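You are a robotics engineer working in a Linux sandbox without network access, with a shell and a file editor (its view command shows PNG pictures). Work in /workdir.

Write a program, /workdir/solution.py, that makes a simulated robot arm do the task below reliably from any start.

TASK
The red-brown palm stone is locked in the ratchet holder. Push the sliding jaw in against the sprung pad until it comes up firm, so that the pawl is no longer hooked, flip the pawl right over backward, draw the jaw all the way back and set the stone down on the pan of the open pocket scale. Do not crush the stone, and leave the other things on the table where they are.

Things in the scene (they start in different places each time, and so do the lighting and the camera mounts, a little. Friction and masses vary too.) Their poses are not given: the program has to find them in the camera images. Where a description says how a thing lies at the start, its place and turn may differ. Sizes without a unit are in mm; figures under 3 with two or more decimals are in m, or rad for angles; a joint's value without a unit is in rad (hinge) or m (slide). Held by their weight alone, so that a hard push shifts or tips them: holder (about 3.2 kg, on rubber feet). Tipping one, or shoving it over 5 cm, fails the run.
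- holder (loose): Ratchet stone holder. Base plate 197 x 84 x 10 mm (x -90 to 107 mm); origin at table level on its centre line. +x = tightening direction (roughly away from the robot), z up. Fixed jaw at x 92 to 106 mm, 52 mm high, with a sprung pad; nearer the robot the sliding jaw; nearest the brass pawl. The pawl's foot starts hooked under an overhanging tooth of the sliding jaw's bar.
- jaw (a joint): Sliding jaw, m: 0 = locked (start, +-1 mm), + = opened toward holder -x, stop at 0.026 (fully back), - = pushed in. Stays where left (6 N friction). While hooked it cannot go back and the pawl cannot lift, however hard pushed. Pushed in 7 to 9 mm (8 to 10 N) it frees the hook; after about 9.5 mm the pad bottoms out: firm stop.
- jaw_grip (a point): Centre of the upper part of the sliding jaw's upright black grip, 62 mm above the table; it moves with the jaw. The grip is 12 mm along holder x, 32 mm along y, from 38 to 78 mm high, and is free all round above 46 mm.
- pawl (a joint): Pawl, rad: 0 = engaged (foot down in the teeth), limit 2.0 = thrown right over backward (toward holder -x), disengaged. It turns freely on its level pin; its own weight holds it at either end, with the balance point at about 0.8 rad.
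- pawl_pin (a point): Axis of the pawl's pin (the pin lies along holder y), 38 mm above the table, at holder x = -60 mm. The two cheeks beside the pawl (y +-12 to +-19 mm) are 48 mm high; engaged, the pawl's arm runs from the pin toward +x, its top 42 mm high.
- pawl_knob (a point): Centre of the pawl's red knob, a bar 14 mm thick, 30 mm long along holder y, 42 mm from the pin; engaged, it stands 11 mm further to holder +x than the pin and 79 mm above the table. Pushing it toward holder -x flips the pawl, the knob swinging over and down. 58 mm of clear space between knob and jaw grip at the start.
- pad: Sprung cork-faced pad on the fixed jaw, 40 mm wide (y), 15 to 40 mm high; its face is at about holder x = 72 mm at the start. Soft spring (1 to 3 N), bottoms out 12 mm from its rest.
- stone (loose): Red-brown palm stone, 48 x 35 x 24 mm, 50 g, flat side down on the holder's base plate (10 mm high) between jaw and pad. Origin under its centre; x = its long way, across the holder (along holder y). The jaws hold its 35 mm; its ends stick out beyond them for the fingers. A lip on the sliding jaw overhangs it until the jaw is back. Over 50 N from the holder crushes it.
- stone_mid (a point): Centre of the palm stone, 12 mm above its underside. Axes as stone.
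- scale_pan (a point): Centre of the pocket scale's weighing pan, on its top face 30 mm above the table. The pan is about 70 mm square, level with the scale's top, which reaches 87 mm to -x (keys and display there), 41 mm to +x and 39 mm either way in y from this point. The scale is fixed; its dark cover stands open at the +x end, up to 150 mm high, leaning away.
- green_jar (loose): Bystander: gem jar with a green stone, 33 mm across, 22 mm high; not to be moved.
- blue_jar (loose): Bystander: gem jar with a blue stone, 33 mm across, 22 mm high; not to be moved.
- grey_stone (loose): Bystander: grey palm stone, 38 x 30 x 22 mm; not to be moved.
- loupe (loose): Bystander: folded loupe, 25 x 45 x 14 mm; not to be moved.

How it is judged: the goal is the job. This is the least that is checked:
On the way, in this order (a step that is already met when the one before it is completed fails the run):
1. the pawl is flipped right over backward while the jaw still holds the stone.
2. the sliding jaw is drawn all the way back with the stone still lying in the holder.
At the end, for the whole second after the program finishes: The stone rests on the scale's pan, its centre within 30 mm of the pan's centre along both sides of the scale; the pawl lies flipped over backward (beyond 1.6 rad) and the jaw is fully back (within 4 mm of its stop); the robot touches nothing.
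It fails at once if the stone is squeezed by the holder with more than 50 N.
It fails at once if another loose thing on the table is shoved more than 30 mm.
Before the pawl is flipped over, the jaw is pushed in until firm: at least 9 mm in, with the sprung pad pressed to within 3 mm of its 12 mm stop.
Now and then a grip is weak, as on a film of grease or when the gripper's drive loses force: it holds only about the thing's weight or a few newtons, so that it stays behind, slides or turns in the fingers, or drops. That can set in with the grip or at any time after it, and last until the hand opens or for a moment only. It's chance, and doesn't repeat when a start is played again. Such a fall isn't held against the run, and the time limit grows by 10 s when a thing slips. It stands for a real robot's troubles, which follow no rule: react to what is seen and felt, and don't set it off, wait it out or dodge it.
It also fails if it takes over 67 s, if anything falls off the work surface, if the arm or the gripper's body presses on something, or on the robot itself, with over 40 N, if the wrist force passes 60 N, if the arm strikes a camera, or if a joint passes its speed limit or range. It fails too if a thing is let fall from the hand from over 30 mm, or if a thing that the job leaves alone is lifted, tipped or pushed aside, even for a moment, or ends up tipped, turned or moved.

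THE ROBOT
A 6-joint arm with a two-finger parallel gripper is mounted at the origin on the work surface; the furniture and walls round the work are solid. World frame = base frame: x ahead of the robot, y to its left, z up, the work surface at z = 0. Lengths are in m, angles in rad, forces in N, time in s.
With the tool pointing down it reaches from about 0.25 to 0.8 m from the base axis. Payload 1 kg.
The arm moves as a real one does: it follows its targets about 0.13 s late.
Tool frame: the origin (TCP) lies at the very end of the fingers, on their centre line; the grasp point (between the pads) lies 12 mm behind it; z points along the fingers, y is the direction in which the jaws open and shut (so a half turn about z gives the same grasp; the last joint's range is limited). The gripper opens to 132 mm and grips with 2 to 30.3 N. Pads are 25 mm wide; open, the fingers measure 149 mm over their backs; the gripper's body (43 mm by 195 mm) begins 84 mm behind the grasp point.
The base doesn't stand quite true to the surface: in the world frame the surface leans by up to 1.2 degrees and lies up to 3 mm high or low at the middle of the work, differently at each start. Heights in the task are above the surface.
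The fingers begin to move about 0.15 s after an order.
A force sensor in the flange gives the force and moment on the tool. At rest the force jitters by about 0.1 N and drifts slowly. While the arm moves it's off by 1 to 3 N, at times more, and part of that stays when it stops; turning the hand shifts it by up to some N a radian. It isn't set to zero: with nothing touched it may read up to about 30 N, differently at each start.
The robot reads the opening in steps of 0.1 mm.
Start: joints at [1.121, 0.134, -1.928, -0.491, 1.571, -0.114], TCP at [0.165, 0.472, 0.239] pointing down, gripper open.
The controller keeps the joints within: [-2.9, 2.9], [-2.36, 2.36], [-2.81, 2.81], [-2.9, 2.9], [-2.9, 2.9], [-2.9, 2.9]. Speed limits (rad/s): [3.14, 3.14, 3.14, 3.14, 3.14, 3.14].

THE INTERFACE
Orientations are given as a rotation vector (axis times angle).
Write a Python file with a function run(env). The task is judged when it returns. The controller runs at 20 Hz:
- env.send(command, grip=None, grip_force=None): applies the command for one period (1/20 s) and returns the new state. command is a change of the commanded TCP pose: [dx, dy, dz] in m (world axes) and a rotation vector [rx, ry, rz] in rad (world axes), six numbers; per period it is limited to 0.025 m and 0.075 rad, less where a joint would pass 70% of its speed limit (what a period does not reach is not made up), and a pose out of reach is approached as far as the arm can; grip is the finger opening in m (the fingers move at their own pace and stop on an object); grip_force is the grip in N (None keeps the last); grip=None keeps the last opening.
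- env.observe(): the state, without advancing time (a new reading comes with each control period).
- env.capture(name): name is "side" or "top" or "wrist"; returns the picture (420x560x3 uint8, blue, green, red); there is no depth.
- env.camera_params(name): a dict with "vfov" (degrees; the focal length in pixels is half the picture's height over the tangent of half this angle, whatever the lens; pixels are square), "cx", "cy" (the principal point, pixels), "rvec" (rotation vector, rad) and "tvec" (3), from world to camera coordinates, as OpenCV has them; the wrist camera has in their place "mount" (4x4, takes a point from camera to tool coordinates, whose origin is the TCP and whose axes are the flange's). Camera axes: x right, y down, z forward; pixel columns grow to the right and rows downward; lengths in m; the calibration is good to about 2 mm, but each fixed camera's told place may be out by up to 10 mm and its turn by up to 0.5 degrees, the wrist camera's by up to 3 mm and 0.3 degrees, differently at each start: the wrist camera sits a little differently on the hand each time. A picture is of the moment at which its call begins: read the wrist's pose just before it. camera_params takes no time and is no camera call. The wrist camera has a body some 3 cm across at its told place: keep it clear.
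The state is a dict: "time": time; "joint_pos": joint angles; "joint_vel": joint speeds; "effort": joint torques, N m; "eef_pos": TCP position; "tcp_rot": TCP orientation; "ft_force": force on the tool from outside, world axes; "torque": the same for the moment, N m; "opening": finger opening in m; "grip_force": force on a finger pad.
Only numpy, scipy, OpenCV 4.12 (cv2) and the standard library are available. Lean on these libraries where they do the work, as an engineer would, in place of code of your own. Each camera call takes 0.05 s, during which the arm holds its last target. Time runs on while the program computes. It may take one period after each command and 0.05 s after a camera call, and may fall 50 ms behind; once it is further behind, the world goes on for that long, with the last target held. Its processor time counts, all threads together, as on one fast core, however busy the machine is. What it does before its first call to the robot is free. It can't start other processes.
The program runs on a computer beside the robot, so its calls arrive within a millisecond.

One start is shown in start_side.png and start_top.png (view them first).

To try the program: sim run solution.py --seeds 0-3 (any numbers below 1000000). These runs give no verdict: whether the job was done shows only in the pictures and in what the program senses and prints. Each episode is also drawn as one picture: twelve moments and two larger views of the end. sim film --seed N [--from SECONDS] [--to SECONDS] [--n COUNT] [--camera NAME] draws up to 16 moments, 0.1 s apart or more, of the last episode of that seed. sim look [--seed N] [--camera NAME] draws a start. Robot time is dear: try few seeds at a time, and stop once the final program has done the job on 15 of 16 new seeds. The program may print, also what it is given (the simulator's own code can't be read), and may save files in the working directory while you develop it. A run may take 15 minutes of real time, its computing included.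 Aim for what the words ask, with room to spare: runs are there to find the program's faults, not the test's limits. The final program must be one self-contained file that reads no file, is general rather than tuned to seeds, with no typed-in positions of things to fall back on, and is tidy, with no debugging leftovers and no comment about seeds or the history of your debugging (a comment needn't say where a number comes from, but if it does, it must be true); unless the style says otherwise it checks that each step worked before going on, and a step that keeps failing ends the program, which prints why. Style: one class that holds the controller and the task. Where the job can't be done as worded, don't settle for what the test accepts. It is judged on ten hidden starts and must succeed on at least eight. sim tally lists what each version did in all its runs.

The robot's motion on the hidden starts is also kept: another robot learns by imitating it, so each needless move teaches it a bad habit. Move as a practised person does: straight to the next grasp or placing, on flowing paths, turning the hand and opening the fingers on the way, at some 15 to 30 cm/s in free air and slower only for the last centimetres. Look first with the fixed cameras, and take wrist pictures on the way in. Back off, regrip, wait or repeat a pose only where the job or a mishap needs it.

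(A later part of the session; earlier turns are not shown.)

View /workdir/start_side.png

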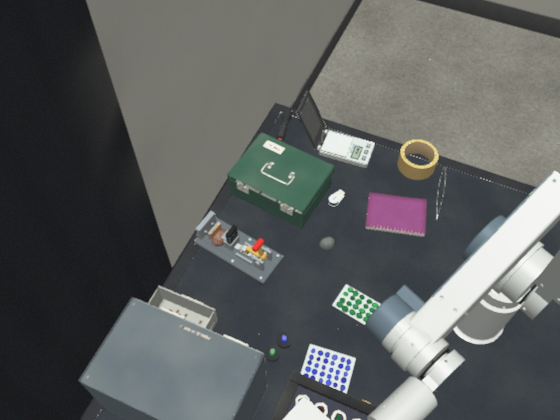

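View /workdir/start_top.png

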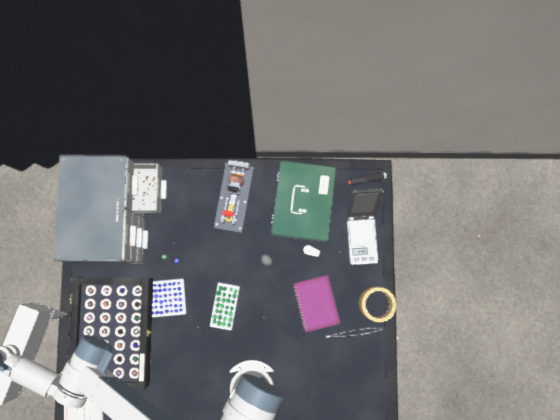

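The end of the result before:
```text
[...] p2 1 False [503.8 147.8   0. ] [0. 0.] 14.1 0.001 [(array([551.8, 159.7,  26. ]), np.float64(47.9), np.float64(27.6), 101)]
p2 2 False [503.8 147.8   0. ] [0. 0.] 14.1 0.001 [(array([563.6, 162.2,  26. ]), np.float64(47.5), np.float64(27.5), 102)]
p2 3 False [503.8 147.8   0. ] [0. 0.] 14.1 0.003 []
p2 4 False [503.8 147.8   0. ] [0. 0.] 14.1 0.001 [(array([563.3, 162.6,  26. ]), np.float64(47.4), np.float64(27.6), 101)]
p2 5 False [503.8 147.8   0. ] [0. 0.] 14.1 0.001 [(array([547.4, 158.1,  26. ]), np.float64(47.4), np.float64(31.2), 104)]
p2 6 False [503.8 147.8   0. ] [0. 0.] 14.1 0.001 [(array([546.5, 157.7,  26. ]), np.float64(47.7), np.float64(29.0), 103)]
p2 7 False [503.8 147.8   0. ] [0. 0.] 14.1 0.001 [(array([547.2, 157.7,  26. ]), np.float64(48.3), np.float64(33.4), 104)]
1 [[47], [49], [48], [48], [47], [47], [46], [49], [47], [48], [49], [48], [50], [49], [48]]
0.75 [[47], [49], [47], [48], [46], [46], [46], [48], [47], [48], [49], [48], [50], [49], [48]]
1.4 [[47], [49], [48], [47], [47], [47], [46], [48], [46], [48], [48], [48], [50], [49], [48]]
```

```bash
cd /workdir; cat solution.py; python3 -m pyflakes solution.py 2>&1 | head; awk 'length>120' solution.py
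```

```text
"""Free the palm stone from the ratchet holder and set it on the pocket scale.

The top camera finds the holder, the scale and the cabinet's open drawer; wrist
pictures taken on the way in refine them. The closed fingertips push the jaw in,
sweep the pawl over and draw the jaw back, feeling for each stop. The stone is
then taken by its ends, the hand leaning away from the drawer if that is near.

Lengths are in mm, angles in rad, forces in N. A hand pose is (x, y, z, yaw,
lean): the tool points down, leans about its own x axis and is turned by yaw.
A frame is a 4x4 matrix from a thing's coordinates to the world's.
"""
from types import SimpleNamespace

import cv2
import numpy as np
from scipy.optimize import least_squares
from scipy.spatial.transform import Rotation

# Motion
PERIOD = 0.05
FAST, BRISK, FEEL = 280.0, 160.0, 13.0           # speeds, mm/s
ACCELERATION = 800.0
POSE_METRIC = np.array([1, 1, 1, 200.0, 200.0])  # path length per unit of each coordinate
CARRY_HEIGHT, SEARCH_HEIGHT = 135.0, 170.0       # of the fingertips above the bench
DOWN = np.array([0, 0, -1.0])
ATTEMPTS = 4

# Hand
FINGER_HALF_WIDTH, FINGER_THICKNESS = 12.5, 8.5
HAND_POINTS = np.array([(x, y, -96.0) for x in (-21.5, 21.5) for y in np.linspace(-97.5, 97.5, 66)]
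                       + [(85.0, y, -140.0) for y in (-15, 20)])  # body's underside, camera
CAMERA_AHEAD = 67.0
LEANS = np.radians(np.arange(0, 14.1, 0.5))
GRIP_FORCE = 15.0

# Holder, in its own frame
PLATE_TOP = 10.0
SCREWS = np.array([(0, 34, 11.3), (0, -34, 11.3), (-78, 34, 11.3), (-78, -34, 11.3)])
SCREW_DIAMETER = 6.5
KNOB_ENGAGED = np.array([-49.4, 0, 79.0])
KNOB_FLIPPED = np.array([-101.4, 0, 31.0])
GRIP_NEAR_FACE, GRIP_THICKNESS, JAW_TRAVEL = 16.0, 12.0, 26.0
STONE_SEAT = np.array([54.0, 0, 22.0])
WORK_HEIGHT = 63.0                               # of the fingertips on jaw grip and knob
SWEEP_END = -104.0                               # the thrown pawl falls clear of the fingers here

# Stone, scale and cabinet
STONE_LENGTH, STONE_WIDTH, STONE_HALF_HEIGHT = 48.0, 35.0, 12.0
STONE_WAIST_DROP = 3.0                           # its outline lies this far below its centre
PAN_HEIGHT, PAN_TOLERANCE = 30.0, 24.0
SCALE_TOP, PAN_OFFSET = (124.0, 76.0), 26.0      # white top, and the pan's centre from its middle
COVER = np.eye(4)                                # frame of the open cover: z from its hinge to its top
COVER[:3] = np.c_[Rotation.from_euler("y", 0.48).as_matrix(), (36, 0, 0)]
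DRAWER_SIZE, DRAWER_HEIGHT, CABINET_HEIGHT = (115.0, 70.0), 127.0, 200.0


class StoneTask:
    """Arm controller, perception and the steps of the job."""

    def __init__(self, env):
        self.env = env
        self.state = env.observe()
        tool = Rotation.from_rotvec(self.state["tcp_rot"]).as_matrix()
        self.pose = np.r_[self.position, np.arctan2(tool[1, 0], tool[0, 0]), 0.0]
        self.speed = 0.0
        self.opening = None
        self.holder = self.scale = self.drawer = None
        self.lean = 0.0        # of the hand while it works the holder
        self.shift = 0.0       # felt minus seen position along the holder
        self.pushed_to = None  # fingertips' holder x at the firm stop
        self.blocked_yaws = []  # at which the fingers did not get down beside the stone

    # ------------------------------------------------------------------ geometry

    @staticmethod
    def frame(origin, yaw=0.0, tilt=(0.0, 0.0)):
        matrix = np.eye(4)
        matrix[:3, :3] = Rotation.from_euler("ZXY", [yaw, *tilt]).as_matrix()
        matrix[:3, 3] = origin
        return matrix

    @staticmethod
    def to_world(frame, points):
        return np.asarray(points, float) @ frame[:3, :3].T + frame[:3, 3]

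    @staticmethod
    def to_local(frame, points):
        return (np.asarray(points, float) - frame[:3, 3]) @ frame[:3, :3]

    @staticmethod
    def heading(frame):
        return np.arctan2(frame[1, 0], frame[0, 0])

    @staticmethod
    def orientation(pose):
        return Rotation.from_euler("ZX", [pose[3], pose[4] + np.pi])

    def backed_off(self, pose, distance):
        """The pose drawn back along the fingers."""
        return pose - np.r_[self.orientation(pose).apply([0, 0, distance]), 0, 0]

    def over_holder(self, x, z):
        """Hand pose on the holder's centre line."""
        point = self.to_world(self.holder, [x + self.shift, 0, z])
        return np.r_[point, self.heading(self.holder), self.lean]

    def bench_height(self, point):
        """World z of the work surface, on which the holder stands, under a point."""
        return point[2] - self.to_local(self.holder, point)[2]

    def hand_is_clear(self, pose):
        """Whether gripper body and camera miss the tall things, with a margin."""
        points = self.orientation(pose).apply(HAND_POINTS) + pose[:3]
        boxes = [(self.scale @ COVER, (-8, -48, 0), (30, 48, 140))]
        if self.drawer is not None:
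            drawer = self.frame([*self.drawer[:2], self.bench_height(self.drawer)])
            boxes += [(drawer, (-75, -7, 0), (80, 300, DRAWER_HEIGHT + 3)),
                      (drawer, (-210, 43, 0), (90, 300, CABINET_HEIGHT + 8))]
        for frame, low, high in boxes:
            local = self.to_local(frame, points)
            if np.all((local > low) & (local < high), axis=1).any():
                return False
        return True

    # ---------------------------------------------------------------- controller

    @property
    def position(self):
        return self.state["eef_pos"] * 1000

    @property
    def gap(self):
        return self.state["opening"] * 1000

    @property
    def force(self):
        return np.array(self.state["ft_force"])

    def send(self, pose):
        """Command a pose for one period."""
        turn = self.orientation(pose) * self.orientation(self.pose).inv()
        command = np.r_[(pose[:3] - self.pose[:3]) / 1000, turn.as_rotvec()]
        grip = None if self.opening is None else self.opening / 1000
        self.state = self.env.send(command, grip=grip, grip_force=GRIP_FORCE)
        self.pose = np.array(pose)

    def wait(self, seconds, until=lambda: False):
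        self.speed = 0.0
        for _ in range(round(seconds / PERIOD)):
            if until():
                break
            self.send(self.pose)

    def glide(self, *legs, end_speed=0.0, until=lambda: False):
        """Flow through legs of (pose, top speed, radius of the corner at that pose).

        Returns True if `until` ended the move early.
        """
        corners = np.array([self.pose] + [leg[0] for leg in legs]) * POSE_METRIC
        lengths = np.linalg.norm(np.diff(corners, axis=0), axis=1) + 1e-9
        u = np.linspace(0, 1, 25)[1:, None]
        path, limit = [corners[:1]], [[self.speed]]
        for i, (_, speed, radius) in enumerate(legs):
            corner, last = corners[i + 1], i == len(legs) - 1
            radius = 0.0 if last else min(radius, 0.6 * lengths[i], 0.4 * lengths[i + 1])
            entry = corner + (corners[i] - corner) * radius / lengths[i]
            path.append(path[-1][-1] * (1 - u) + entry * u)
            limit.append(np.full(len(u), speed))
            if radius > 0:
                leave = corner + (corners[i + 2] - corner) * radius / lengths[i + 1]
                bend = np.linalg.norm(entry - 2 * corner + leave) / radius ** 2 + 1e-9
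                path.append(entry * (1 - u) ** 2 + 2 * corner * u * (1 - u) + leave * u ** 2)
                limit.append(np.full(len(u), min(max(speed, legs[i + 1][1]), np.sqrt(ACCELERATION / bend))))
        path, limit = np.vstack(path), np.concatenate(limit)
        limit[-1] = min(limit[-1], end_speed)

        steps = np.linalg.norm(np.diff(path, axis=0), axis=1) + 1e-9
        travel = np.r_[0, np.cumsum(steps)]
        ramp = 2 * ACCELERATION * np.abs(travel[:, None] - travel)
        speeds = np.sqrt((limit ** 2 + ramp).min(axis=1))
        times = np.r_[0, np.cumsum(2 * steps / (speeds[1:] + speeds[:-1]))]
        for t in np.linspace(0, times[-1], int(np.ceil(times[-1] / PERIOD)) + 1)[1:]:
            self.send(np.array([np.interp(t, times, axis) for axis in path.T]) / POSE_METRIC)
            self.speed = np.interp(t, times, speeds)
            if until():
                return True
        return False

    def ease_off(self, direction, distance):
        """After a touch, take back the target's lead on the arm and `distance` more."""
        lead = max((self.pose[:3] - self.position) @ direction, 0.0)
        self.send(self.pose - np.r_[direction * (lead + distance), 0, 0])
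        self.speed = 0.0

    def touch_detector(self, direction, threshold):
        """A test for a sudden rise of the force against `direction`."""
        history = [-self.force @ direction]

        def touched():
            history.append(-self.force @ direction)
            return history[-1] - np.median(history[-10:-1]) > threshold
        return touched

    # ------------------------------------------------------------------- cameras

    def look(self, name):
        """A picture with its intrinsics and the camera's frame."""
        params = self.env.camera_params(name)
        self.state = self.env.observe()
        image = self.env.capture(name)
        frame = np.eye(4)
        if name == "wrist":
            mount = np.array(params["mount"])
            mount[:3, 3] *= 1000
            frame[:3, :3] = Rotation.from_rotvec(self.state["tcp_rot"]).as_matrix()
            frame[:3, 3] = self.position
            frame = frame @ mount
        else:
            frame[:3, :3] = Rotation.from_rotvec(params["rvec"]).as_matrix()
            frame[:3, 3] = np.ravel(params["tvec"]) * 1000
            frame = np.linalg.inv(frame)
        focal = image.shape[0] / 2 / np.tan(np.radians(params["vfov"]) / 2)
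        return SimpleNamespace(image=image, frame=frame, focal=focal,
                               centre=np.array([params["cx"], params["cy"]]))

    def project(self, view, points):
        local = self.to_local(view.frame, points)
        return view.focal * local[..., :2] / local[..., 2:] + view.centre

    @staticmethod
    def rays(view, pixels):
        flat = (np.asarray(pixels, float) - view.centre) / view.focal
        return np.concatenate([flat, np.ones_like(flat[..., :1])], axis=-1) @ view.frame[:3, :3].T

    def on_level(self, view, pixels, z):
        """Where the pixels' rays meet the level plane at height z."""
        rays, eye = self.rays(view, pixels), view.frame[:3, 3]
        return eye + rays * (z - eye[2]) / rays[..., 2:]

    def rectify(self, view, frame, xs, ys):
        """Picture of a frame's xy plane: rows at xs, columns at ys."""
        grid = np.stack(np.meshgrid(xs, ys, [0.0], indexing="ij"), axis=-1)[:, :, 0]
        pixels = self.project(view, self.to_world(frame, grid)).astype(np.float32)
        return cv2.remap(view.image, pixels, None, cv2.INTER_LINEAR).astype(np.float32)

    def blobs(self, view, mask, z):
        """The convex outlines of a mask's patches, measured as lying at height z."""
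        found = []
        for contour in cv2.findContours(mask, cv2.RETR_EXTERNAL, cv2.CHAIN_APPROX_SIMPLE)[0]:
            hull = cv2.convexHull(contour)
            moments = cv2.moments(hull)
            if moments["m00"] < 8:
                continue
            pixel = np.array([moments["m10"], moments["m01"]]) / moments["m00"]
            outline = self.on_level(view, hull[:, 0], z)[:, :2].astype(np.float32)
            middle, sides, angle = cv2.minAreaRect(outline)
            centre = self.on_level(view, pixel, z)
            grain = np.linalg.norm(centre - view.frame[:3, 3]) / view.focal
            found.append(SimpleNamespace(
                pixel=pixel, hull=hull, centre=centre, outline=outline, middle=np.r_[middle, z],
                length=max(sides) + grain, width=min(sides) + grain,
                angle=np.radians(angle + (0 if sides[0] >= sides[1] else 90))))
        return found

    @staticmethod
    def redness(view):
        blue, green, red = cv2.split(view.image)
        return cv2.subtract(red, cv2.max(blue, green))

    def knobs(self, view, z):
        """Bright red patches of about the knob's size."""
        found = self.blobs(view, cv2.inRange(self.redness(view), 92, 255), z)
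        return [blob for blob in found if 20 < blob.length < 48]

    def stones(self, view, z):
        """Red-brown patches of about the stone's size, largest first."""
        hsv = cv2.cvtColor(view.image, cv2.COLOR_BGR2HSV)
        mask = cv2.inRange(hsv, (0, 42, 50), (13, 190, 255)) | cv2.inRange(hsv, (174, 42, 50), (180, 190, 255))
        mask &= cv2.inRange(self.redness(view), 10, 105)
        size = 5 if view.frame[2, 3] < 600 else 3
        kernel = cv2.getStructuringElement(cv2.MORPH_ELLIPSE, (size, size))
        mask = cv2.dilate(cv2.erode(mask, np.ones((2, 2)), anchor=(0, 0)), np.ones((2, 2)), anchor=(1, 1))
        mask = cv2.morphologyEx(cv2.morphologyEx(mask, cv2.MORPH_CLOSE, kernel), cv2.MORPH_OPEN, kernel)
        found = [blob for blob in self.blobs(view, mask, z) if 26 < blob.length < 95 and blob.width > 14]
        return sorted(found, key=lambda blob: -blob.length * blob.width)

    # ---------------------------------------------------------------- perception

    def white_slabs(self, view, z, size):
        """Plain white rectangles of about the given size at height z."""
        found = []
        for level in (185, 195, 205, 215, 170):
            white = cv2.inRange(view.image, (level,) * 3, (255,) * 3)
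            for blob in self.blobs(view, cv2.morphologyEx(white, cv2.MORPH_OPEN, np.ones((3, 3))), z):
                if abs(blob.length - size[0]) > 16 or abs(blob.width - size[1]) > 14:
                    continue
                inside = cv2.fillConvexPoly(np.zeros_like(white), blob.hull, 1)
                new = all(np.linalg.norm(blob.middle - other.middle) > 30 for other in found)
                if new and cv2.mean(white, inside)[0] > 0.7 * 255:
                    found.append(blob)
        return found

    @staticmethod
    def scale_face(xs, ys):
        """Sketch of the scale's top about the pan's centre: rows at xs, columns at ys."""
        face = np.full((len(xs), len(ys)), 70.0, np.float32)
        patches = [(-88, 35, -38, 38, 240), (-32, 35, 32.8, 33.9, 90), (-32, 35, -33.9, -32.8, 90),
                   (-32.4, -31.8, -38, 38, 180), (-64, -44, -12, 31.5, 165)]
        patches += [(-81, -71.5, y - 7.3, y + 7.3, 150) for y in (-21, 0, 21)]
        for x0, x1, y0, y1, grey in patches:
            face[np.ix_((xs >= x0) & (xs <= x1), (ys >= y0) & (ys <= y1))] = grey
        return cv2.GaussianBlur(face, (0, 0), 1.0)

    def survey(self):
        """Find holder, scale and open drawer in the top picture."""
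        view = self.look("top")
        span = STONE_SEAT[0] - KNOB_ENGAGED[0]
        pairs = [(abs(np.linalg.norm((stone.centre - knob.centre)[:2]) - span), knob.centre, stone.centre)
                 for knob in self.knobs(view, KNOB_ENGAGED[2]) for stone in self.stones(view, STONE_SEAT[2])]
< truncated lines 320-468 >
...pected with the fingertips between holder x `earliest` and `latest`;
        beyond that the whole holder is yielding. Returns the fingertips' x at first contact
        and at the stop, or None if jaw or stop were not felt.
        """
        direction = sign * self.holder[:3, 0]
        idle, loads, places = [self.force], [], []

        def firm():
            force = self.force - np.median(idle[-8:], axis=0)
            load = -force @ direction
            x, _, z = self.to_local(self.holder, self.position) - [self.shift, 0, 0]
            if not loads and (load < 3 or z > WORK_HEIGHT + 12):
                idle.append(self.force)
                return np.linalg.norm(force) > 25
            loads.append(load)
            places.append(x)
            stiffens = len(loads) > 4 and load - np.median(loads[-10:]) > 3
            return load > 22 or sign * (x - latest) > 0 or (stiffens and sign * (x - earliest) > 0)

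        stopped = self.glide(*legs, until=firm)
        self.ease_off(direction if loads else DOWN, 0.0)
        return (places[0], places[-1]) if stopped and loads else None

    def push_jaw_in(self):
        """Dip between knob and grip and push the jaw in until it comes up firm."""
        face = GRIP_NEAR_FACE - FINGER_HALF_WIDTH
        legs = [(self.over_holder(-12, WORK_HEIGHT + 2), BRISK, 14),
                (self.over_holder(face - 3, WORK_HEIGHT + 1), 70, 0),
                (self.over_holder(face + 6, WORK_HEIGHT), 28, 0),
                (self.over_holder(face + 25, WORK_HEIGHT - 1), FEEL, 0)]
        if self.to_local(self.holder, self.position)[2] > 90:
            legs.insert(0, (self.over_holder(-16, 108), BRISK, 25))
        felt = self.slide_jaw(1, legs, face + 3, face + 18)
        if felt is None:
            return False
        contact, end = felt
        if self.pushed_to is None and abs(contact - face) < 7:
            self.shift = contact - face
            end -= self.shift
        self.pushed_to = end
        return end - face > 9

    def flip_pawl(self):
        """Sweep the knob over backward, rise behind the thrown pawl and see where it lies."""
        back = -self.holder[:3, 0]
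        self.glide((self.over_holder(-25, WORK_HEIGHT + 2), 130, 0), end_speed=90)
        if self.glide((self.over_holder(-45, WORK_HEIGHT + 2), 90, 0),
                      (self.over_holder(SWEEP_END, WORK_HEIGHT + 2), 130, 12),
                      (self.over_holder(SWEEP_END, 90), 130, 0),
                      end_speed=100, until=self.touch_detector(back, 8)):
            self.ease_off(back, 5.0)
            return False
        view = self.look("wrist")
        self.fit_holder(view)
        flipped = self.to_world(self.holder, KNOB_FLIPPED)
        if any(np.linalg.norm(blob.centre - flipped) < 14 for blob in self.knobs(view, flipped[2])):
            return True
        self.glide((self.over_holder(SWEEP_END, 108), BRISK, 0))
        self.wait(0.2)
        return False

    def unlock(self):
        self.attempt(self.push_jaw_in, "the jaw does not go in far enough")
        return self.flip_pawl()

    def draw_jaw_back(self):
        """Reach over the grip and draw the jaw back to its stop."""
        behind = self.pushed_to + GRIP_THICKNESS + 2 * FINGER_HALF_WIDTH + 7
        stop = GRIP_NEAR_FACE + GRIP_THICKNESS - JAW_TRAVEL + FINGER_HALF_WIDTH
        # The pull runs slightly downhill, so that friction holds the holder down.
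        legs = [(self.over_holder(behind, WORK_HEIGHT + 1), 130, 6),
                (self.over_holder(stop + 1.5, WORK_HEIGHT - 5), 55, 0),
                (self.over_holder(stop - 14, WORK_HEIGHT - 8), FEEL, 0)]
        if self.to_local(self.holder, self.position)[0] < -50:
            legs = [(self.over_holder(SWEEP_END, 110), 130, 20), (self.over_holder(behind, 100), FAST, 20)] + legs
        felt = self.slide_jaw(-1, legs, stop + 4, stop - 5)
        return felt is not None and felt[1] < stop + 2.5

    # ----------------------------------------------------------------- the stone

    @staticmethod
    def grasp_pose(centre, yaw, lean, span):
        """Hand pose about the stone: fingertips low, the lower one still off the support."""
        depth = min(7.0, STONE_HALF_HEIGHT - 0.5 - (span / 2 + 6 + FINGER_THICKNESS) * abs(np.sin(lean)))
        side = np.array([-np.sin(yaw), np.cos(yaw), 0]) * depth * np.tan(lean)
        return np.r_[centre + side + DOWN * depth, yaw, lean]

    def clear_grasp(self, centre, yaw, span):
        """The most upright grasp at this yaw that leaves the hand clear, or None."""
        for lean in np.c_[LEANS, -LEANS].ravel():
            pose = self.grasp_pose(centre, yaw, lean, span)
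            if self.hand_is_clear(pose):
                return pose
        return None

    def plan_seated_grasp(self, centre):
        """Take the stone by its ends, keeping the fingers off the sprung pad."""
        x, y, z = self.to_local(self.holder, centre)
        centre = self.to_world(self.holder, [min(x, STONE_SEAT[0]) + self.shift, y, z])
        yaw = self.heading(self.holder)
        pose = self.clear_grasp(centre, yaw, STONE_LENGTH)
        if pose is None:
            pose = self.grasp_pose(centre, yaw, LEANS[-1], STONE_LENGTH)
        return SimpleNamespace(pose=pose, span=STONE_LENGTH, centre=centre, loose=False)

    def plan_free_grasp(self, view, stone, centre):
        """Of the grasps round a fallen stone, the one with the barest ground under the fingers."""
        outline = self.on_level(view, stone.hull[:, 0], centre[2] - STONE_WAIST_DROP)
        grid = np.arange(-60.0, 61, 1.5)
        points = np.stack(np.meshgrid(grid, grid, indexing="ij"), axis=-1)
        ground = self.rectify(view, self.frame(centre), grid, grid)
        ring = np.abs(np.linalg.norm(points, axis=2) - 33) < 6
        occupied = np.linalg.norm(ground - np.median(ground[ring], axis=0), axis=2) > 35

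        options = []
        for turn in np.radians(np.arange(0, 180, 10)):
            yaw = (stone.angle + turn + np.pi / 2) % np.pi - np.pi / 2
            frame = self.frame(centre, yaw)
            across = self.to_local(frame, outline)[:, 1]
            span, middle = np.ptp(across), (across.max() + across.min()) / 2
            x, y = np.moveaxis(points @ frame[:2, :2], -1, 0)
            beside = np.abs(np.abs(y - middle) - span / 2 - 12) < 8
            for offset in (0, 6, -6):
                clutter = occupied[beside & (np.abs(x - offset) < FINGER_HALF_WIDTH + 4)].mean()
                cost = (30 * clutter + abs(np.sin(2 * turn)) + 0.2 * abs(np.sin(turn)) + 0.05 * abs(offset)
                        + 0.2 * abs(yaw - self.pose[3])
                        + 2 * sum(abs(np.sin(yaw - blocked)) < 0.15 for blocked in self.blocked_yaws))
                options.append((cost, yaw, span, self.to_world(frame, [offset, middle, 0])))
        for _, yaw, span, point in sorted(options, key=lambda option: option[0]):
            pose = self.clear_grasp(point, yaw, span)
            if pose is not None:
                return SimpleNamespace(pose=pose, span=span, centre=centre, loose=True)
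        raise RuntimeError("the stone lies where the hand cannot get at it")

    def hover(self, point, behind):
        """Bring the camera, at a safe height, `behind` short of straight above a point."""
        yaw = np.clip(self.pose[3], -0.7, 0.7)
        height = self.bench_height(point) + SEARCH_HEIGHT
        spot = point[:2] - (CAMERA_AHEAD + behind) * np.array([np.cos(yaw), np.sin(yaw)])
        legs = [(np.r_[spot, height, yaw, 0.0], FAST, 0)]
        if self.pose[2] < height - 45:
            legs.insert(0, (self.backed_off(self.pose, height - 20 - self.pose[2]), FAST, 25))
        self.glide(*legs)
        self.wait(0.15)
        return self.look("wrist")

    def spot_stone(self, view):
        """Roughly where a fallen stone lies, by whichever camera shows it."""
        for attempt in range(ATTEMPTS):
            stone = self.sight_stone(view)
            if stone is not None:
                return stone.centre
            for name in ("top", "side"):
                for blob in self.stones(self.look(name), self.bench_height(self.position) + 30):
                    if abs(blob.length - STONE_LENGTH) < 14 and 220 < np.linalg.norm(blob.centre[:2]) < 780:
                        return blob.centre
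            # The arm may be hiding it: look again from a point along the way it was carried.
            share = (0.5, 0.1, 0.9, 0.5)[attempt]
            view = self.hover(self.holder[:3, 3] * (1 - share) + self.scale[:3, 3] * share, 50)
        raise RuntimeError("the stone is nowhere to be seen")

    def find_fallen_stone(self, view):
        """Locate the stone from two sides and plan its grasp. None if it was still moving."""
        rough, sightings = self.spot_stone(view), []
        for behind in (-60, 5):
            view = self.hover(rough, behind)
            stone = self.sight_stone(view)
            if stone is None:
                return None
            rough = stone.centre
            sightings.append((view, stone.pixel))
        waist = self.triangulate(sightings)
        return None if waist is None else self.plan_free_grasp(view, stone, waist + [0, 0, STONE_WAIST_DROP])

    def take_stone(self, grasp):
        """Come down along the fingers, opening them on the way, and close on the stone."""
        pose, speed = grasp.pose, 20.0 if grasp.loose else 70.0
        # A leaning hand has no depth to spare, so its lower finger feels for the support.
        leaning = abs(pose[4]) > np.radians(4)
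        self.opening = grasp.span + (12 if leaning else 16)
        above = max(40.0, self.pose[2] - pose[2] - 25)
        self.glide((self.backed_off(pose, above), FAST, 15), (self.backed_off(pose, 28), BRISK, 0),
                   end_speed=speed)
        if self.gap < self.opening - 8:
            self.wait(1.0, until=lambda: self.gap > self.opening - 3)
        last = (self.backed_off(pose, -8), FEEL, 0) if leaning else (pose, 20, 0)
        if self.glide((self.backed_off(pose, 4), speed, 0), last, until=self.touch_detector(DOWN, 3)):
            touch_height = self.position[2]
            self.ease_off(DOWN, 0.5 if leaning else 4.0)
            if touch_height > pose[2] + 7:
                self.blocked_yaws.append(pose[3])
                return False
            if not leaning:
                self.wait(0.15)
        return self.close_fingers()

    def close_fingers(self):
        """Grip; if the grip feels weak, open and take it afresh. False if the hand is empty."""
        def firm():
            return self.state["grip_force"] > 0.6 * GRIP_FORCE

        wide = self.opening
        for _ in range(2):
            self.opening = 0.0
            self.wait(0.25)
            self.wait(0.4, until=firm)
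            if self.gap < 18:
                return False
            if firm():
                return True
            self.opening = wide
            self.wait(0.4)
        return False

    def carry_to_pan(self, grasp):
        """Lift the stone over to the scale and lower it until it touches. False if it is lost."""
        def lost():
            return self.gap < 15

        height, first_gap = self.position[2] - grasp.centre[2] + STONE_HALF_HEIGHT, self.gap
        heading = self.heading(self.scale)
        # Half the lean comes off on the way, so that the lower fingertip stays off the pan.
        attitude = [np.clip(self.pose[3], heading - 0.3, heading + 0.3), self.pose[4] / 2]
        height += STONE_WIDTH / 2 * abs(np.sin(self.pose[4] / 2))

        def over_pan(x, y, z):
            return np.r_[self.to_world(self.scale, [x, y, z]), attitude]

        rise = max(self.bench_height(self.pose[:3]) + CARRY_HEIGHT - self.pose[2], 45)
        side = np.clip(self.to_local(self.scale, self.position)[1], -45, 45)
        if self.glide((self.backed_off(self.pose, 10), 70, 0), (self.backed_off(self.pose, rise), FAST, 60),
                      (over_pan(-22, side, CARRY_HEIGHT - PAN_HEIGHT), FAST, 0), end_speed=BRISK, until=lost):
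            return False
        self.fit_pan(self.look("wrist"))
        # A stone that was picked up loose, or has shifted in the fingers, may hang lower.
        slack = 10 if grasp.loose or abs(self.gap - first_gap) > 2 else 0
        if self.glide((over_pan(-2, 0, 85), BRISK, 40), (over_pan(-2, 0, height + slack + 22), BRISK, 0),
                      end_speed=70, until=lost):
            return False
        touched, unloaded = self.touch_detector(DOWN, 2.5), self.force[2]
        if not self.glide((over_pan(-2, 0, height + slack + 3), 70, 0), (over_pan(-2, 0, height - 18), FEEL, 0),
                          until=lambda: touched() or lost()):
            raise RuntimeError("the pan is not felt where it was seen")
        # Fingers that open while pressed on the pan would jam against it.
        self.ease_off(DOWN, 1.2)
        self.wait(0.3, until=lambda: self.force[2] < unloaded + 3)
        return True

    def let_go(self, rise):
        """Open the fingers and withdraw along them."""
        self.opening = STONE_LENGTH + 8
        self.wait(1.0, until=lambda: self.gap > STONE_LENGTH + 1)
        self.glide((self.backed_off(self.pose, rise), BRISK, 0))

    def deliver_stone(self):
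        """Bring the stone to the pan, from the holder or from wherever it slips to."""
        for attempt in range(ATTEMPTS + 2):
            view = self.look("wrist")
            if self.stone_at(view, self.scale, [0, 0, STONE_HALF_HEIGHT], PAN_TOLERANCE) is not None:
                return
            if attempt > ATTEMPTS:
                break
            seated = self.stone_at(view, self.holder, STONE_SEAT, 16)
            grasp = self.find_fallen_stone(view) if seated is None else self.plan_seated_grasp(seated)
            if grasp is None:
                continue
            if not self.take_stone(grasp):
                self.let_go(45)
            elif self.carry_to_pan(grasp):
                self.let_go(60)
            else:
                print("The stone slipped out of the fingers.")
                self.opening = STONE_LENGTH + 16
                self.wait(0.5)
        raise RuntimeError("the stone could not be brought to the pan")

    # ------------------------------------------------------------------- the job

    @staticmethod
    def attempt(step, failure):
        if not any(step() for _ in range(ATTEMPTS)):
            raise RuntimeError(failure)

    def run(self):
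        self.attempt(self.survey, "the top camera does not show both holder and scale")
        self.approach_holder()
        self.attempt(self.unlock, "the pawl does not flip over")
        self.attempt(self.draw_jaw_back, "the jaw does not come all the way back")
        self.deliver_stone()


def run(env):
    try:
        StoneTask(env).run()
        print("Done: the stone lies on the pan.")
    except RuntimeError as error:
        print(f"Stopped: {error}.")
```

```bash
cd /workdir; python3 - <<'E'
s=open('solution.py').read()
def rep(a,b):
    global s
    assert s.count(a)==1,a
    s=s.replace(a,b)
rep("PLATE_TOP = 10.0\n","")
rep("        span = STONE_SEAT[0] - KNOB_ENGAGED[0]\n","        span, stones = STONE_SEAT[0] - KNOB_ENGAGED[0], self.stones(view, STONE_SEAT[2])\n")
rep("for stone in self.stones(view, STONE_SEAT[2])]","for stone in stones]")
rep("""        self.lean = 0.0        # of the hand while it works the holder
        self.shift = 0.0       # felt minus seen position along the holder
        self.pushed_to = None  # fingertips'""","""        self.lean = 0.0         # of the hand while it works the holder
        self.shift = 0.0        # felt minus seen position along the holder
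        self.pushed_to = None   # fingertips'""")
rep("CAMERA_AHEAD = 67.0\n","CAMERA_AHEAD = 67.0                              # of the fingers, along the tool's x axis\n")
rep("""            self.opening = wide
            self.wait(0.4)""","""            print("The grip feels weak: taking it again.")
            self.opening = wide
            self.wait(0.4)""")
rep("        mask = cv2.dilate(cv2.erode(","        # Drop the thin colour fringes of other things, then fill in the stone's pale veins.\n        mask = cv2.dilate(cv2.erode(")
open('solution.py','w').write(s)
E
sed -n 316,400p solution.py; sim run solution.py --seeds 1000-1003
```

```text
        view = self.look("top")
        span, stones = STONE_SEAT[0] - KNOB_ENGAGED[0], self.stones(view, STONE_SEAT[2])
        pairs = [(abs(np.linalg.norm((stone.centre - knob.centre)[:2]) - span), knob.centre, stone.centre)
                 for knob in self.knobs(view, KNOB_ENGAGED[2]) for stone in stones]
        error, knob, stone = min(pairs, key=lambda pair: pair[0], default=(np.inf, None, None))
        if error > 20:
            return False
        self.holder = self.frame(knob, np.arctan2(*(stone - knob)[1::-1])) @ self.frame(-KNOB_ENGAGED)

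        xs, ys = np.arange(-94, 42, 2.0), np.arange(-44, 45, 2.0)
        face, best = self.scale_face(xs, ys), 0.6
        for slab in self.white_slabs(view, PAN_HEIGHT, SCALE_TOP):
            for yaw in (slab.angle, slab.angle + np.pi):
                frame = self.frame(slab.middle, yaw) @ self.frame([PAN_OFFSET, 0, 0])
                seen = self.rectify(view, frame, xs, ys).mean(axis=2)
                score = cv2.matchTemplate(seen, face, cv2.TM_CCOEFF_NORMED)[0, 0]
                if score > best:
                    self.scale, best = frame, score
        if self.scale is None:
            return False

        # The drawer is kept as the middle of its front rim, which faces -y.
        for slab in self.white_slabs(view, DRAWER_HEIGHT, DRAWER_SIZE):
            if 0 < slab.middle[1] - stone[1] < 350 and abs(slab.middle[0] - stone[0]) < 150:
                self.drawer = np.array([slab.middle[0], slab.outline[:, 1].min(), DRAWER_HEIGHT])
        return True

    def screw_near(self, view, point):
        """The pixel of the bright round screw head nearest to a point, or None."""
        size = SCREW_DIAMETER * view.focal / self.to_local(view.frame, point)[2]
        expected, half = np.round(self.project(view, point)), int(2.4 * size)
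        patch = cv2.getRectSubPix(view.image, (2 * half + 1,) * 2, tuple(expected)).mean(axis=2)
        plate, head = np.percentile(patch, (60, 99))
        _, _, stats, spots = cv2.connectedComponentsWithStats((patch > (plate + head) / 2).astype(np.uint8))
        round_enough = np.all(np.abs(stats[:, 2:4] / size - 1.05) < 0.35, axis=1)
        miss = np.where(round_enough, np.linalg.norm(spots - half, axis=1), np.inf)
        return expected + spots[miss.argmin()] - half if miss.min() < 1.6 * size else None

    def fit_holder(self, view, knob=None):
        """Fit the holder's frame to its screws and, if its place is given, the knob."""
        guess, model, pixels = self.holder.copy(), [], []
        if knob is not None:
            expected = self.to_world(guess, knob)
            seen = [blob for blob in self.knobs(view, expected[2])
                    if blob.width > 11 and np.linalg.norm(blob.centre - expected) < 50]
            if not seen:
                return False
            guess[:3, 3] += seen[0].centre - expected
            model, pixels = [knob], [seen[0].pixel]

        for screw in SCREWS:
            pixel = self.screw_near(view, self.to_world(guess, screw))
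            if pixel is not None:
                model.append(screw)
                pixels.append(pixel)
        if len(model) < 4:
            return False

        def moved(p):
            return guess @ self.frame(p[:3], p[3], p[4:])

        def residuals(p):
            errors = self.project(view, self.to_world(moved(p), model)) - pixels
            return np.r_[errors.ravel(), p[4:] * (25 if knob is not None else 300)]

        fit = least_squares(residuals, np.zeros(6), method="lm", x_scale=[1, 1, 1, 0.01, 0.01, 0.01])
        if np.abs(fit.fun).max() > 1.5 or np.abs(fit.x[4:]).max() > 0.04:
            return False
        self.holder = moved(fit.x)
        return True

    def fit_pan(self, view):
        """Refine the scale's position by matching its pan in a wrist picture."""
        reach = 20
        xs, ys = np.arange(-36.0, 39), np.arange(-37.0, 38)
        seen = self.rectify(view, self.scale, np.arange(xs[0] - reach, xs[-1] + reach + 1),
                            np.arange(ys[0] - reach, ys[-1] + reach + 1))
        scores = cv2.matchTemplate(seen.mean(axis=2), self.scale_face(xs, ys), cv2.TM_CCOEFF_NORMED)
        _, score, _, (column, row) = cv2.minMaxLoc(scores)
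        if score > 0.5:
            self.scale = self.scale @ self.frame([row - reach, column - reach, 0])

    def stone_at(self, view, frame, point, reach):
        """The stone's centre, if it is seen at its true size within `reach` of a frame's point."""
        expected = self.to_world(frame, point)
seed 1000: ran (18.8 s)
  peaks (forces smoothed over 0.04 s; joint_speed as a share of its limit): {'wrist_N': 23.49, 'joint_speed': 0.28}
  printed:
    The stone slipped out of the fingers.
    Done: the stone lies on the pan.
seed 1001: ran (17.65 s)
  peaks (forces smoothed over 0.04 s; joint_speed as a share of its limit): {'wrist_N': 25.19, 'joint_speed': 0.27}
  printed:
    Done: the stone lies on the pan.
seed 1002: ran (17.3 s)
  peaks (forces smoothed over 0.04 s; joint_speed as a share of its limit): {'wrist_N': 27.45, 'joint_speed': 0.28}
  printed:
    Done: the stone lies on the pan.
seed 1003: ran (17.4 s)
  peaks (forces smoothed over 0.04 s; joint_speed as a share of its limit): {'wrist_N': 24.25, 'joint_speed': 0.29}
  printed:
    Done: the stone lies on the pan.
seed 1000 drawn, picture: /workdir/pics/film_25_1000.png
seed 1001 drawn, picture: /workdir/pics/film_25_1001.png
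seed 1002 drawn, picture: /workdir/pics/film_25_1002.png
seed 1003 drawn, picture: /workdir/pics/film_25_1003.png
4 run
```

```bash
cd /workdir; sim film --seed 1000 --from 10 --to 18.8 --n 16 --camera wrist
```

View /workdir/pics/film_25_1000.png

```text
picture: /workdir/pics/part_0_1000.png
```

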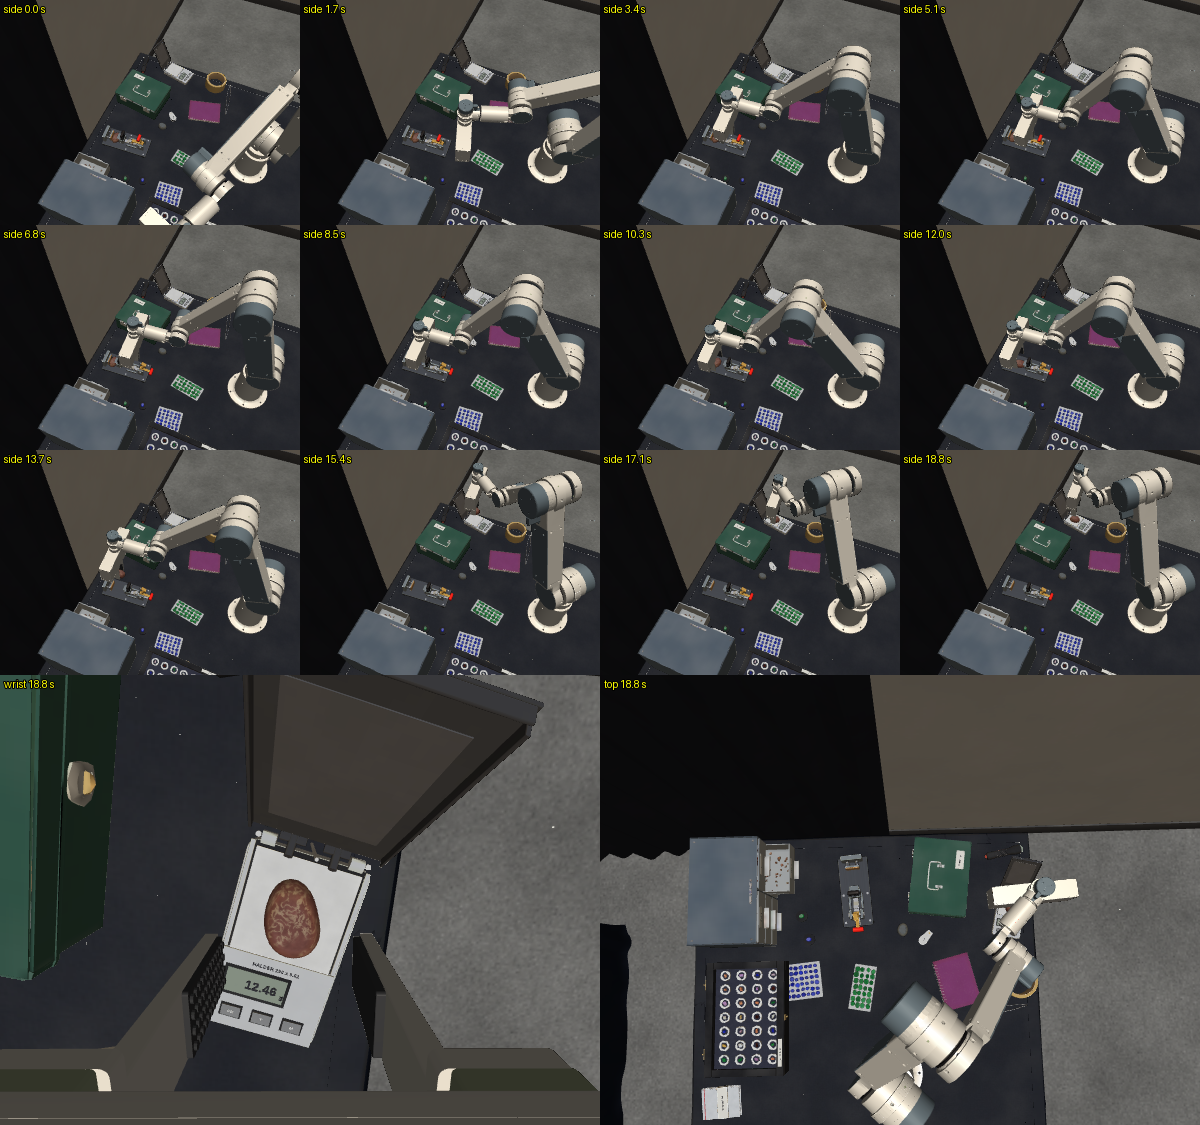

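View /workdir/pics/part_0_1000.png

```bash
cd /workdir; sim run solution.py --seeds 1004-1007 | grep -v drawn
```

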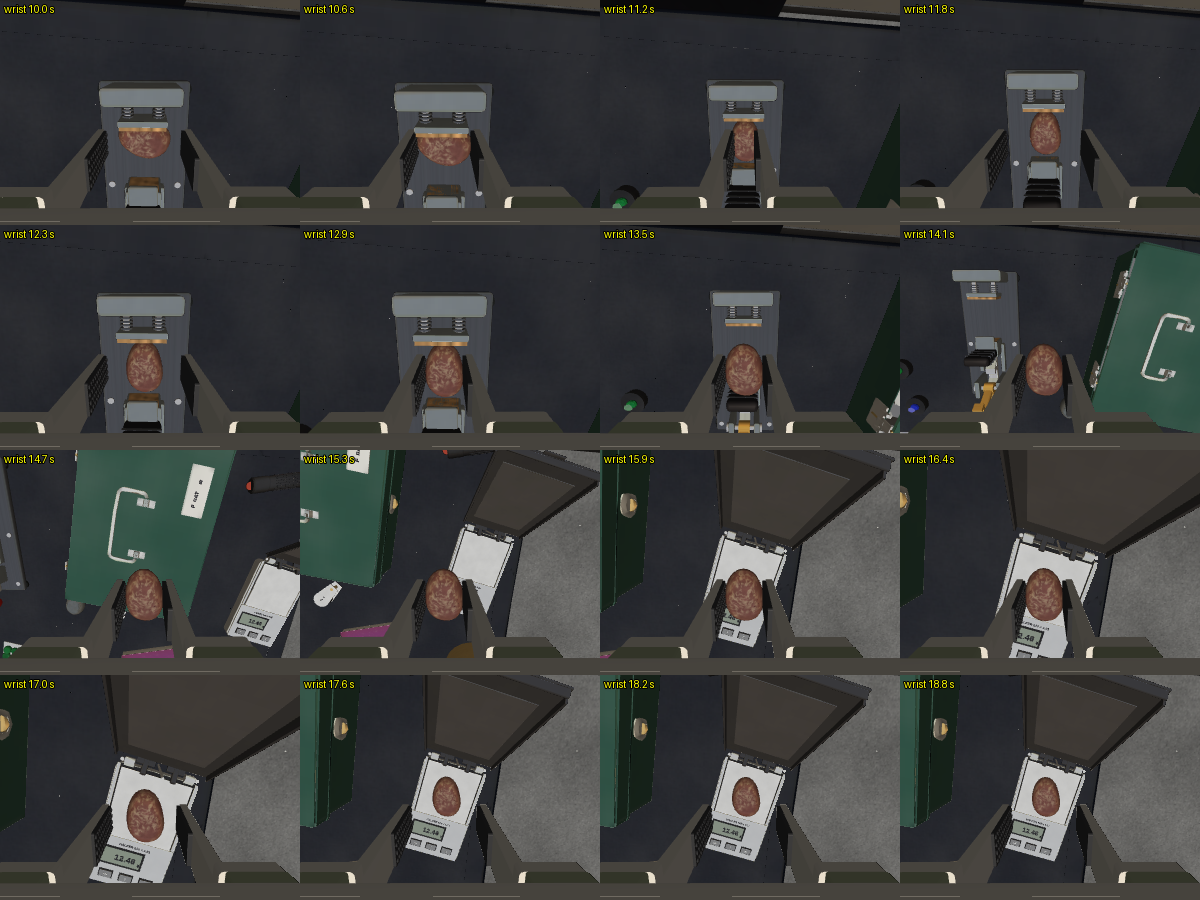

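```text
seed 1004: ran (17.7 s)
  peaks (forces smoothed over 0.04 s; joint_speed as a share of its limit): {'wrist_N': 24.21, 'joint_speed': 0.28}
  printed:
    Done: the stone lies on the pan.
seed 1005: ran (20.7 s)
  peaks (forces smoothed over 0.04 s; joint_speed as a share of its limit): {'wrist_N': 23.89, 'joint_speed': 0.28}
  printed:
    The stone slipped out of the fingers.
    Done: the stone lies on the pan.
seed 1006: ran (17.0 s)
  peaks (forces smoothed over 0.04 s; joint_speed as a share of its limit): {'wrist_N': 23.04, 'joint_speed': 0.24}
  printed:
    Done: the stone lies on the pan.
seed 1007: ran (17.35 s)
  peaks (forces smoothed over 0.04 s; joint_speed as a share of its limit): {'wrist_N': 22.74, 'joint_speed': 0.23}
  printed:
    Done: the stone lies on the pan.
4 run
```

```bash
cd /workdir; sim film --seed 1005 --from 10.2 --to 14.7 --n 16 --camera wrist; sim run solution.py --seeds 1008-1011 | grep -v drawn; ls pics | grep part
```

View /workdir/pics/part_1_1005.png

```text
picture: /workdir/pics/part_1_1005.png
seed 1008: ran (17.3 s)
  peaks (forces smoothed over 0.04 s; joint_speed as a share of its limit): {'wrist_N': 21.18, 'joint_speed': 0.26}
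  printed:
    Done: the stone lies on the pan.
seed 1009: ran (17.6 s)
  peaks (forces smoothed over 0.04 s; joint_speed as a share of its limit): {'wrist_N': 23.08, 'joint_speed': 0.29}
  printed:
    Done: the stone lies on the pan.
seed 1010: ran (17.1 s)
  peaks (forces smoothed over 0.04 s; joint_speed as a share of its limit): {'wrist_N': 26.04, 'joint_speed': 0.29}
  printed:
    Done: the stone lies on the pan.
seed 1011: ran (17.3 s)
  peaks (forces smoothed over 0.04 s; joint_speed as a share of its limit): {'wrist_N': 26.6, 'joint_speed': 0.27}
  printed:
    Done: the stone lies on the pan.
4 run
part_0_1000.png
part_1_1005.png
```

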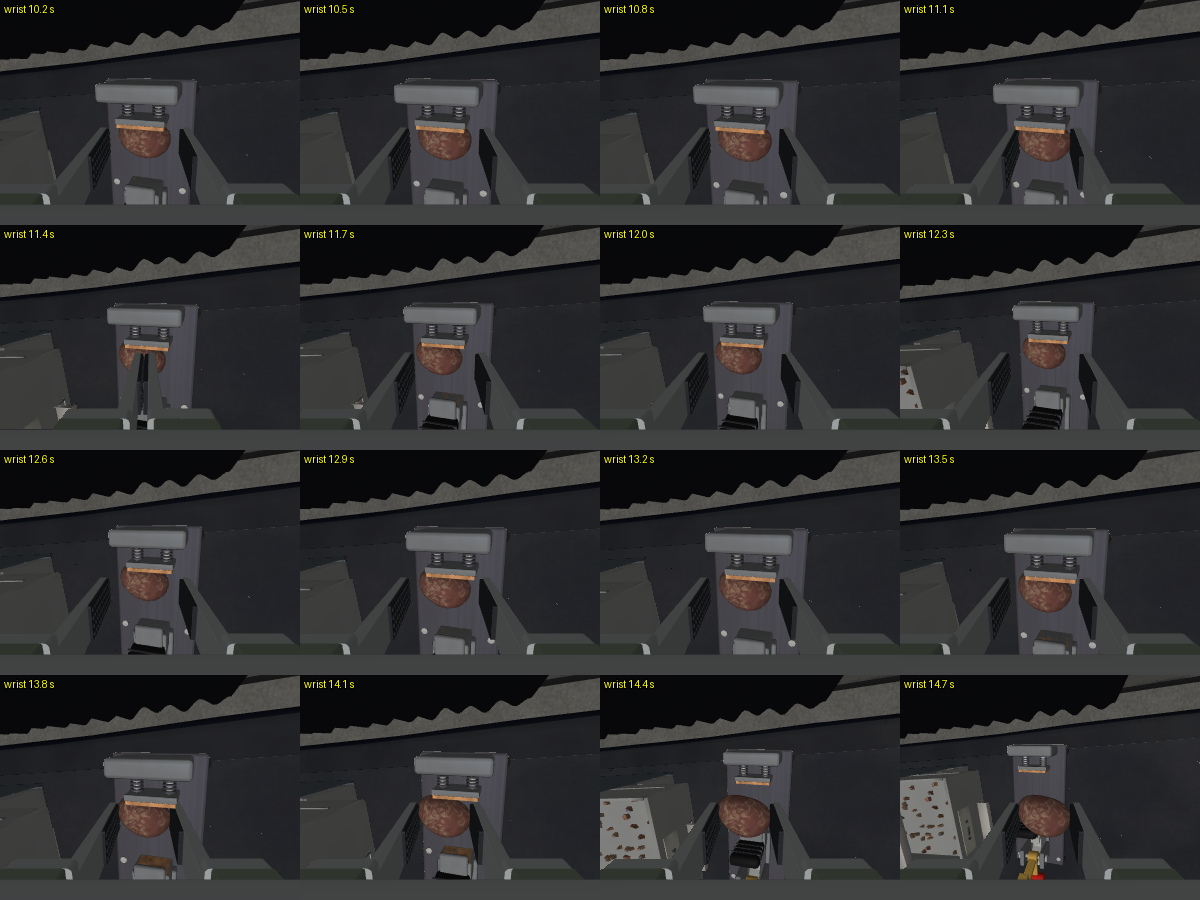

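```bash
cd /workdir; sim run solution.py --seeds 1012-1015 | grep -v drawn
python3 - <<'E'
import cv2,glob,numpy as np
T=[]
for s in range(1000,1016):
    im=cv2.imread(sorted(glob.glob(f'pics/film_*_{s}.png'))[-1]); a=im[800:1080,170:430]; b=cv2.resize(im[820:1000,740:960],(342,280),interpolation=cv2.INTER_CUBIC)
    t=np.hstack([a,b]); t=cv2.convertScaleAbs(t,alpha=1.35); cv2.putText(t,str(s),(5,20),0,.7,(0,255,255),2); T.append(cv2.resize(t,None,fx=.78,fy=.78,interpolation=cv2.INTER_AREA))
cv2.imwrite('c.png',np.vstack([np.hstack(T[i:i+4]) for i in range(0,16,4)]))
E
sim run solution.py --seeds 1005; sim run solution.py --seeds 1000
```

View /workdir/c.png

```text
seed 1012: ran (17.15 s)
  peaks (forces smoothed over 0.04 s; joint_speed as a share of its limit): {'wrist_N': 28.18, 'joint_speed': 0.29}
  printed:
    Done: the stone lies on the pan.
seed 1013: ran (17.45 s)
  peaks (forces smoothed over 0.04 s; joint_speed as a share of its limit): {'wrist_N': 25.66, 'joint_speed': 0.28}
  printed:
    Done: the stone lies on the pan.
seed 1014: ran (17.0 s)
  peaks (forces smoothed over 0.04 s; joint_speed as a share of its limit): {'wrist_N': 24.62, 'joint_speed': 0.29}
  printed:
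    Done: the stone lies on the pan.
seed 1015: ran (17.65 s)
  peaks (forces smoothed over 0.04 s; joint_speed as a share of its limit): {'wrist_N': 24.97, 'joint_speed': 0.29}
  printed:
    Done: the stone lies on the pan.
4 run
seed 1005: ran (17.85 s)
  peaks (forces smoothed over 0.04 s; joint_speed as a share of its limit): {'wrist_N': 23.89, 'joint_speed': 0.28}
  printed:
    Done: the stone lies on the pan.
seed 1005 drawn, picture: /workdir/pics/film_38_1005.png
1 run
seed 1000: ran (16.95 s)
  peaks (forces smoothed over 0.04 s; joint_speed as a share of its limit): {'wrist_N': 23.49, 'joint_speed': 0.28}
  printed:
    Done: the stone lies on the pan.
seed 1000 drawn, picture: /workdir/pics/film_39_1000.png
1 run
```

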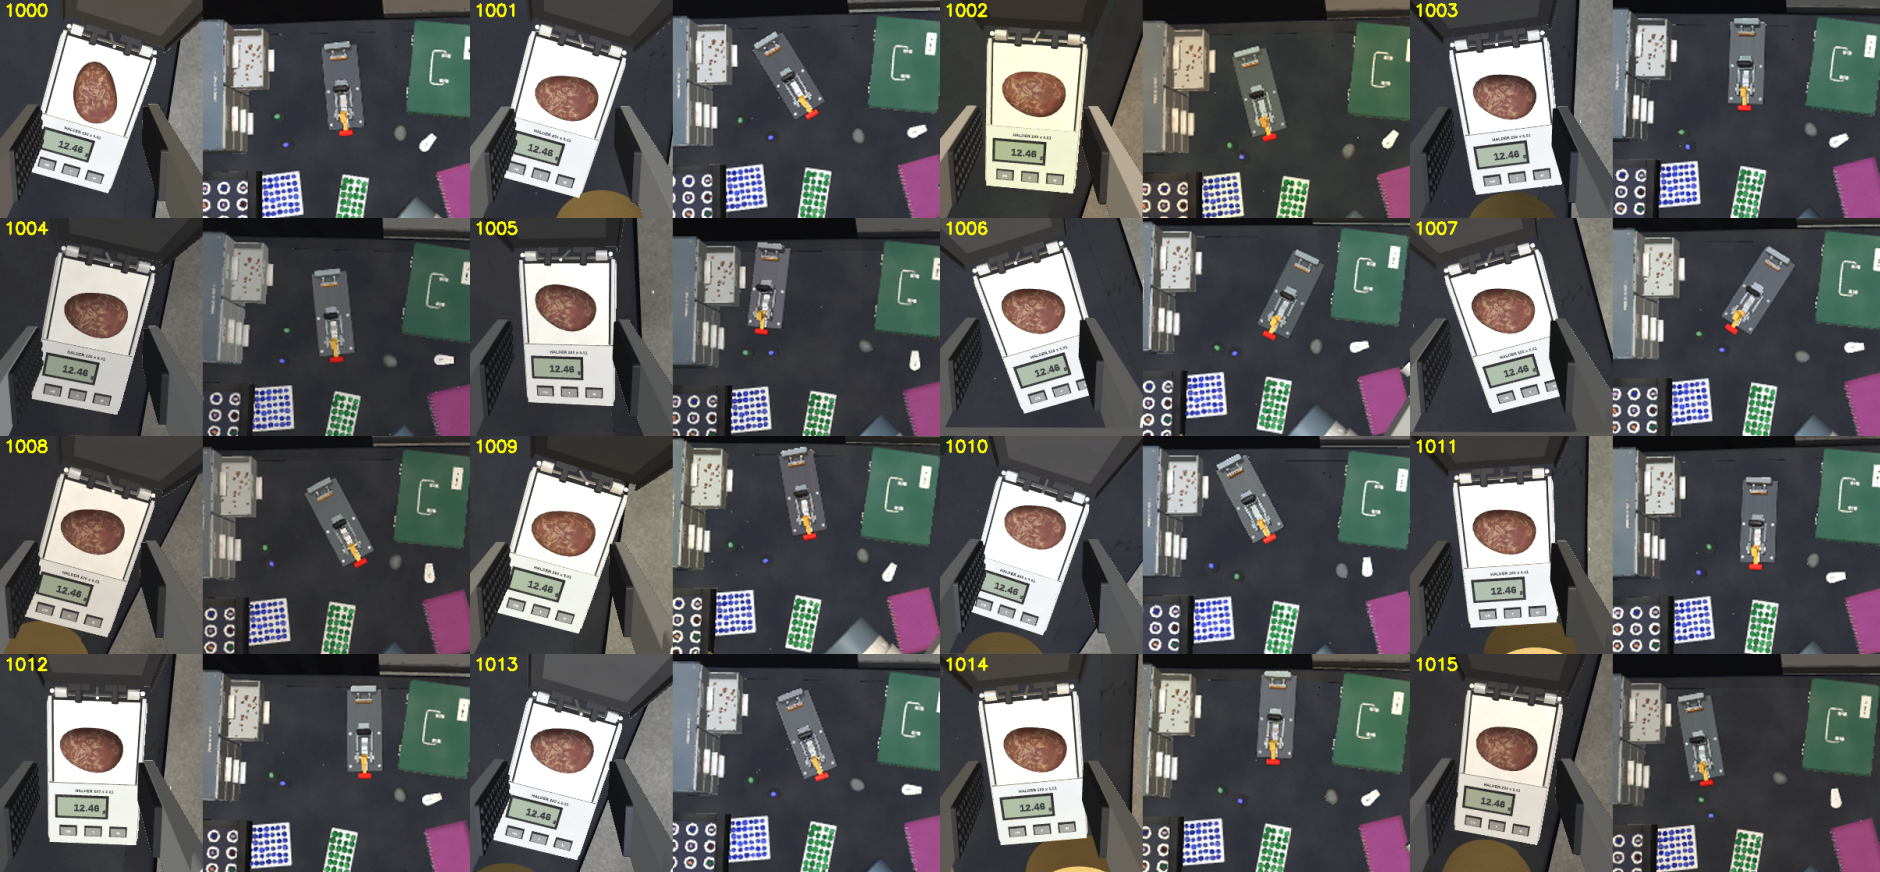

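```bash
cd /workdir; sim tally; mkdir -p dev; mv probe*.py dbg*.py off*.py meas*.py dist*.py lay.py view.py sol_prev.py o.txt a.png b.png c.png m_*.png d looks dev/; rm -rf __pycache__; ls; grep -nE "seed|open\(|pickle|debug" solution.py
```

```text
versions 1-5: 6 runs
version 6, dbg.py: 2 runs, on seeds 1,7; peak wrist force 39 N, highest fall 0 mm, largest shift of a thing to be left alone 0 mm
version 7, dbg.py: 4 runs, on seeds 18,32,43,46; peak wrist force 34 N, highest fall 0 mm, largest shift of a thing to be left alone 0 mm
version 8, dbg.py: 1 runs, on seeds 41; peak wrist force 25 N, highest fall 0 mm, largest shift of a thing to be left alone 0 mm
version 9, dbg_drop.py: 1 runs, on seeds 46; peak wrist force 48 N, highest fall 30 mm, largest shift of a thing to be left alone 0 mm
version 10, dbg_drop.py: 1 runs, on seeds 2; peak wrist force 24 N, highest fall 0 mm, largest shift of a thing to be left alone 0 mm
version 11, dbg_drop.py: 1 runs, on seeds 4; peak wrist force 27 N, highest fall 60 mm, largest shift of a thing to be left alone 0 mm
version 12, dbg_drop.py: 1 runs, on seeds 27; peak wrist force 25 N, highest fall 81 mm, largest shift of a thing to be left alone 0 mm
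version 13, dbg_drop.py: 1 runs, on seeds 3; peak wrist force 55 N, highest fall 34 mm, largest shift of a thing to be left alone 0 mm
version 14, dbg_drop.py: 1 runs, on seeds 3; peak wrist force 25 N, highest fall 34 mm, largest shift of a thing to be left alone 0 mm
version 15, dbg_drop.py: 1 runs, on seeds 8; peak wrist force 25 N, highest fall 68 mm, largest shift of a thing to be left alone 0 mm
version 16, dbg_drop.py: 1 runs, on seeds 12; peak wrist force 26 N, highest fall 82 mm, largest shift of a thing to be left alone 0 mm
version 17, solution.py as it stands: 18 runs, on seeds 1000-1015; peak wrist force 28 N, highest fall 1 mm, largest shift of a thing to be left alone 0 mm
dev
pics
solution.py
start_side.png
start_top.png
```

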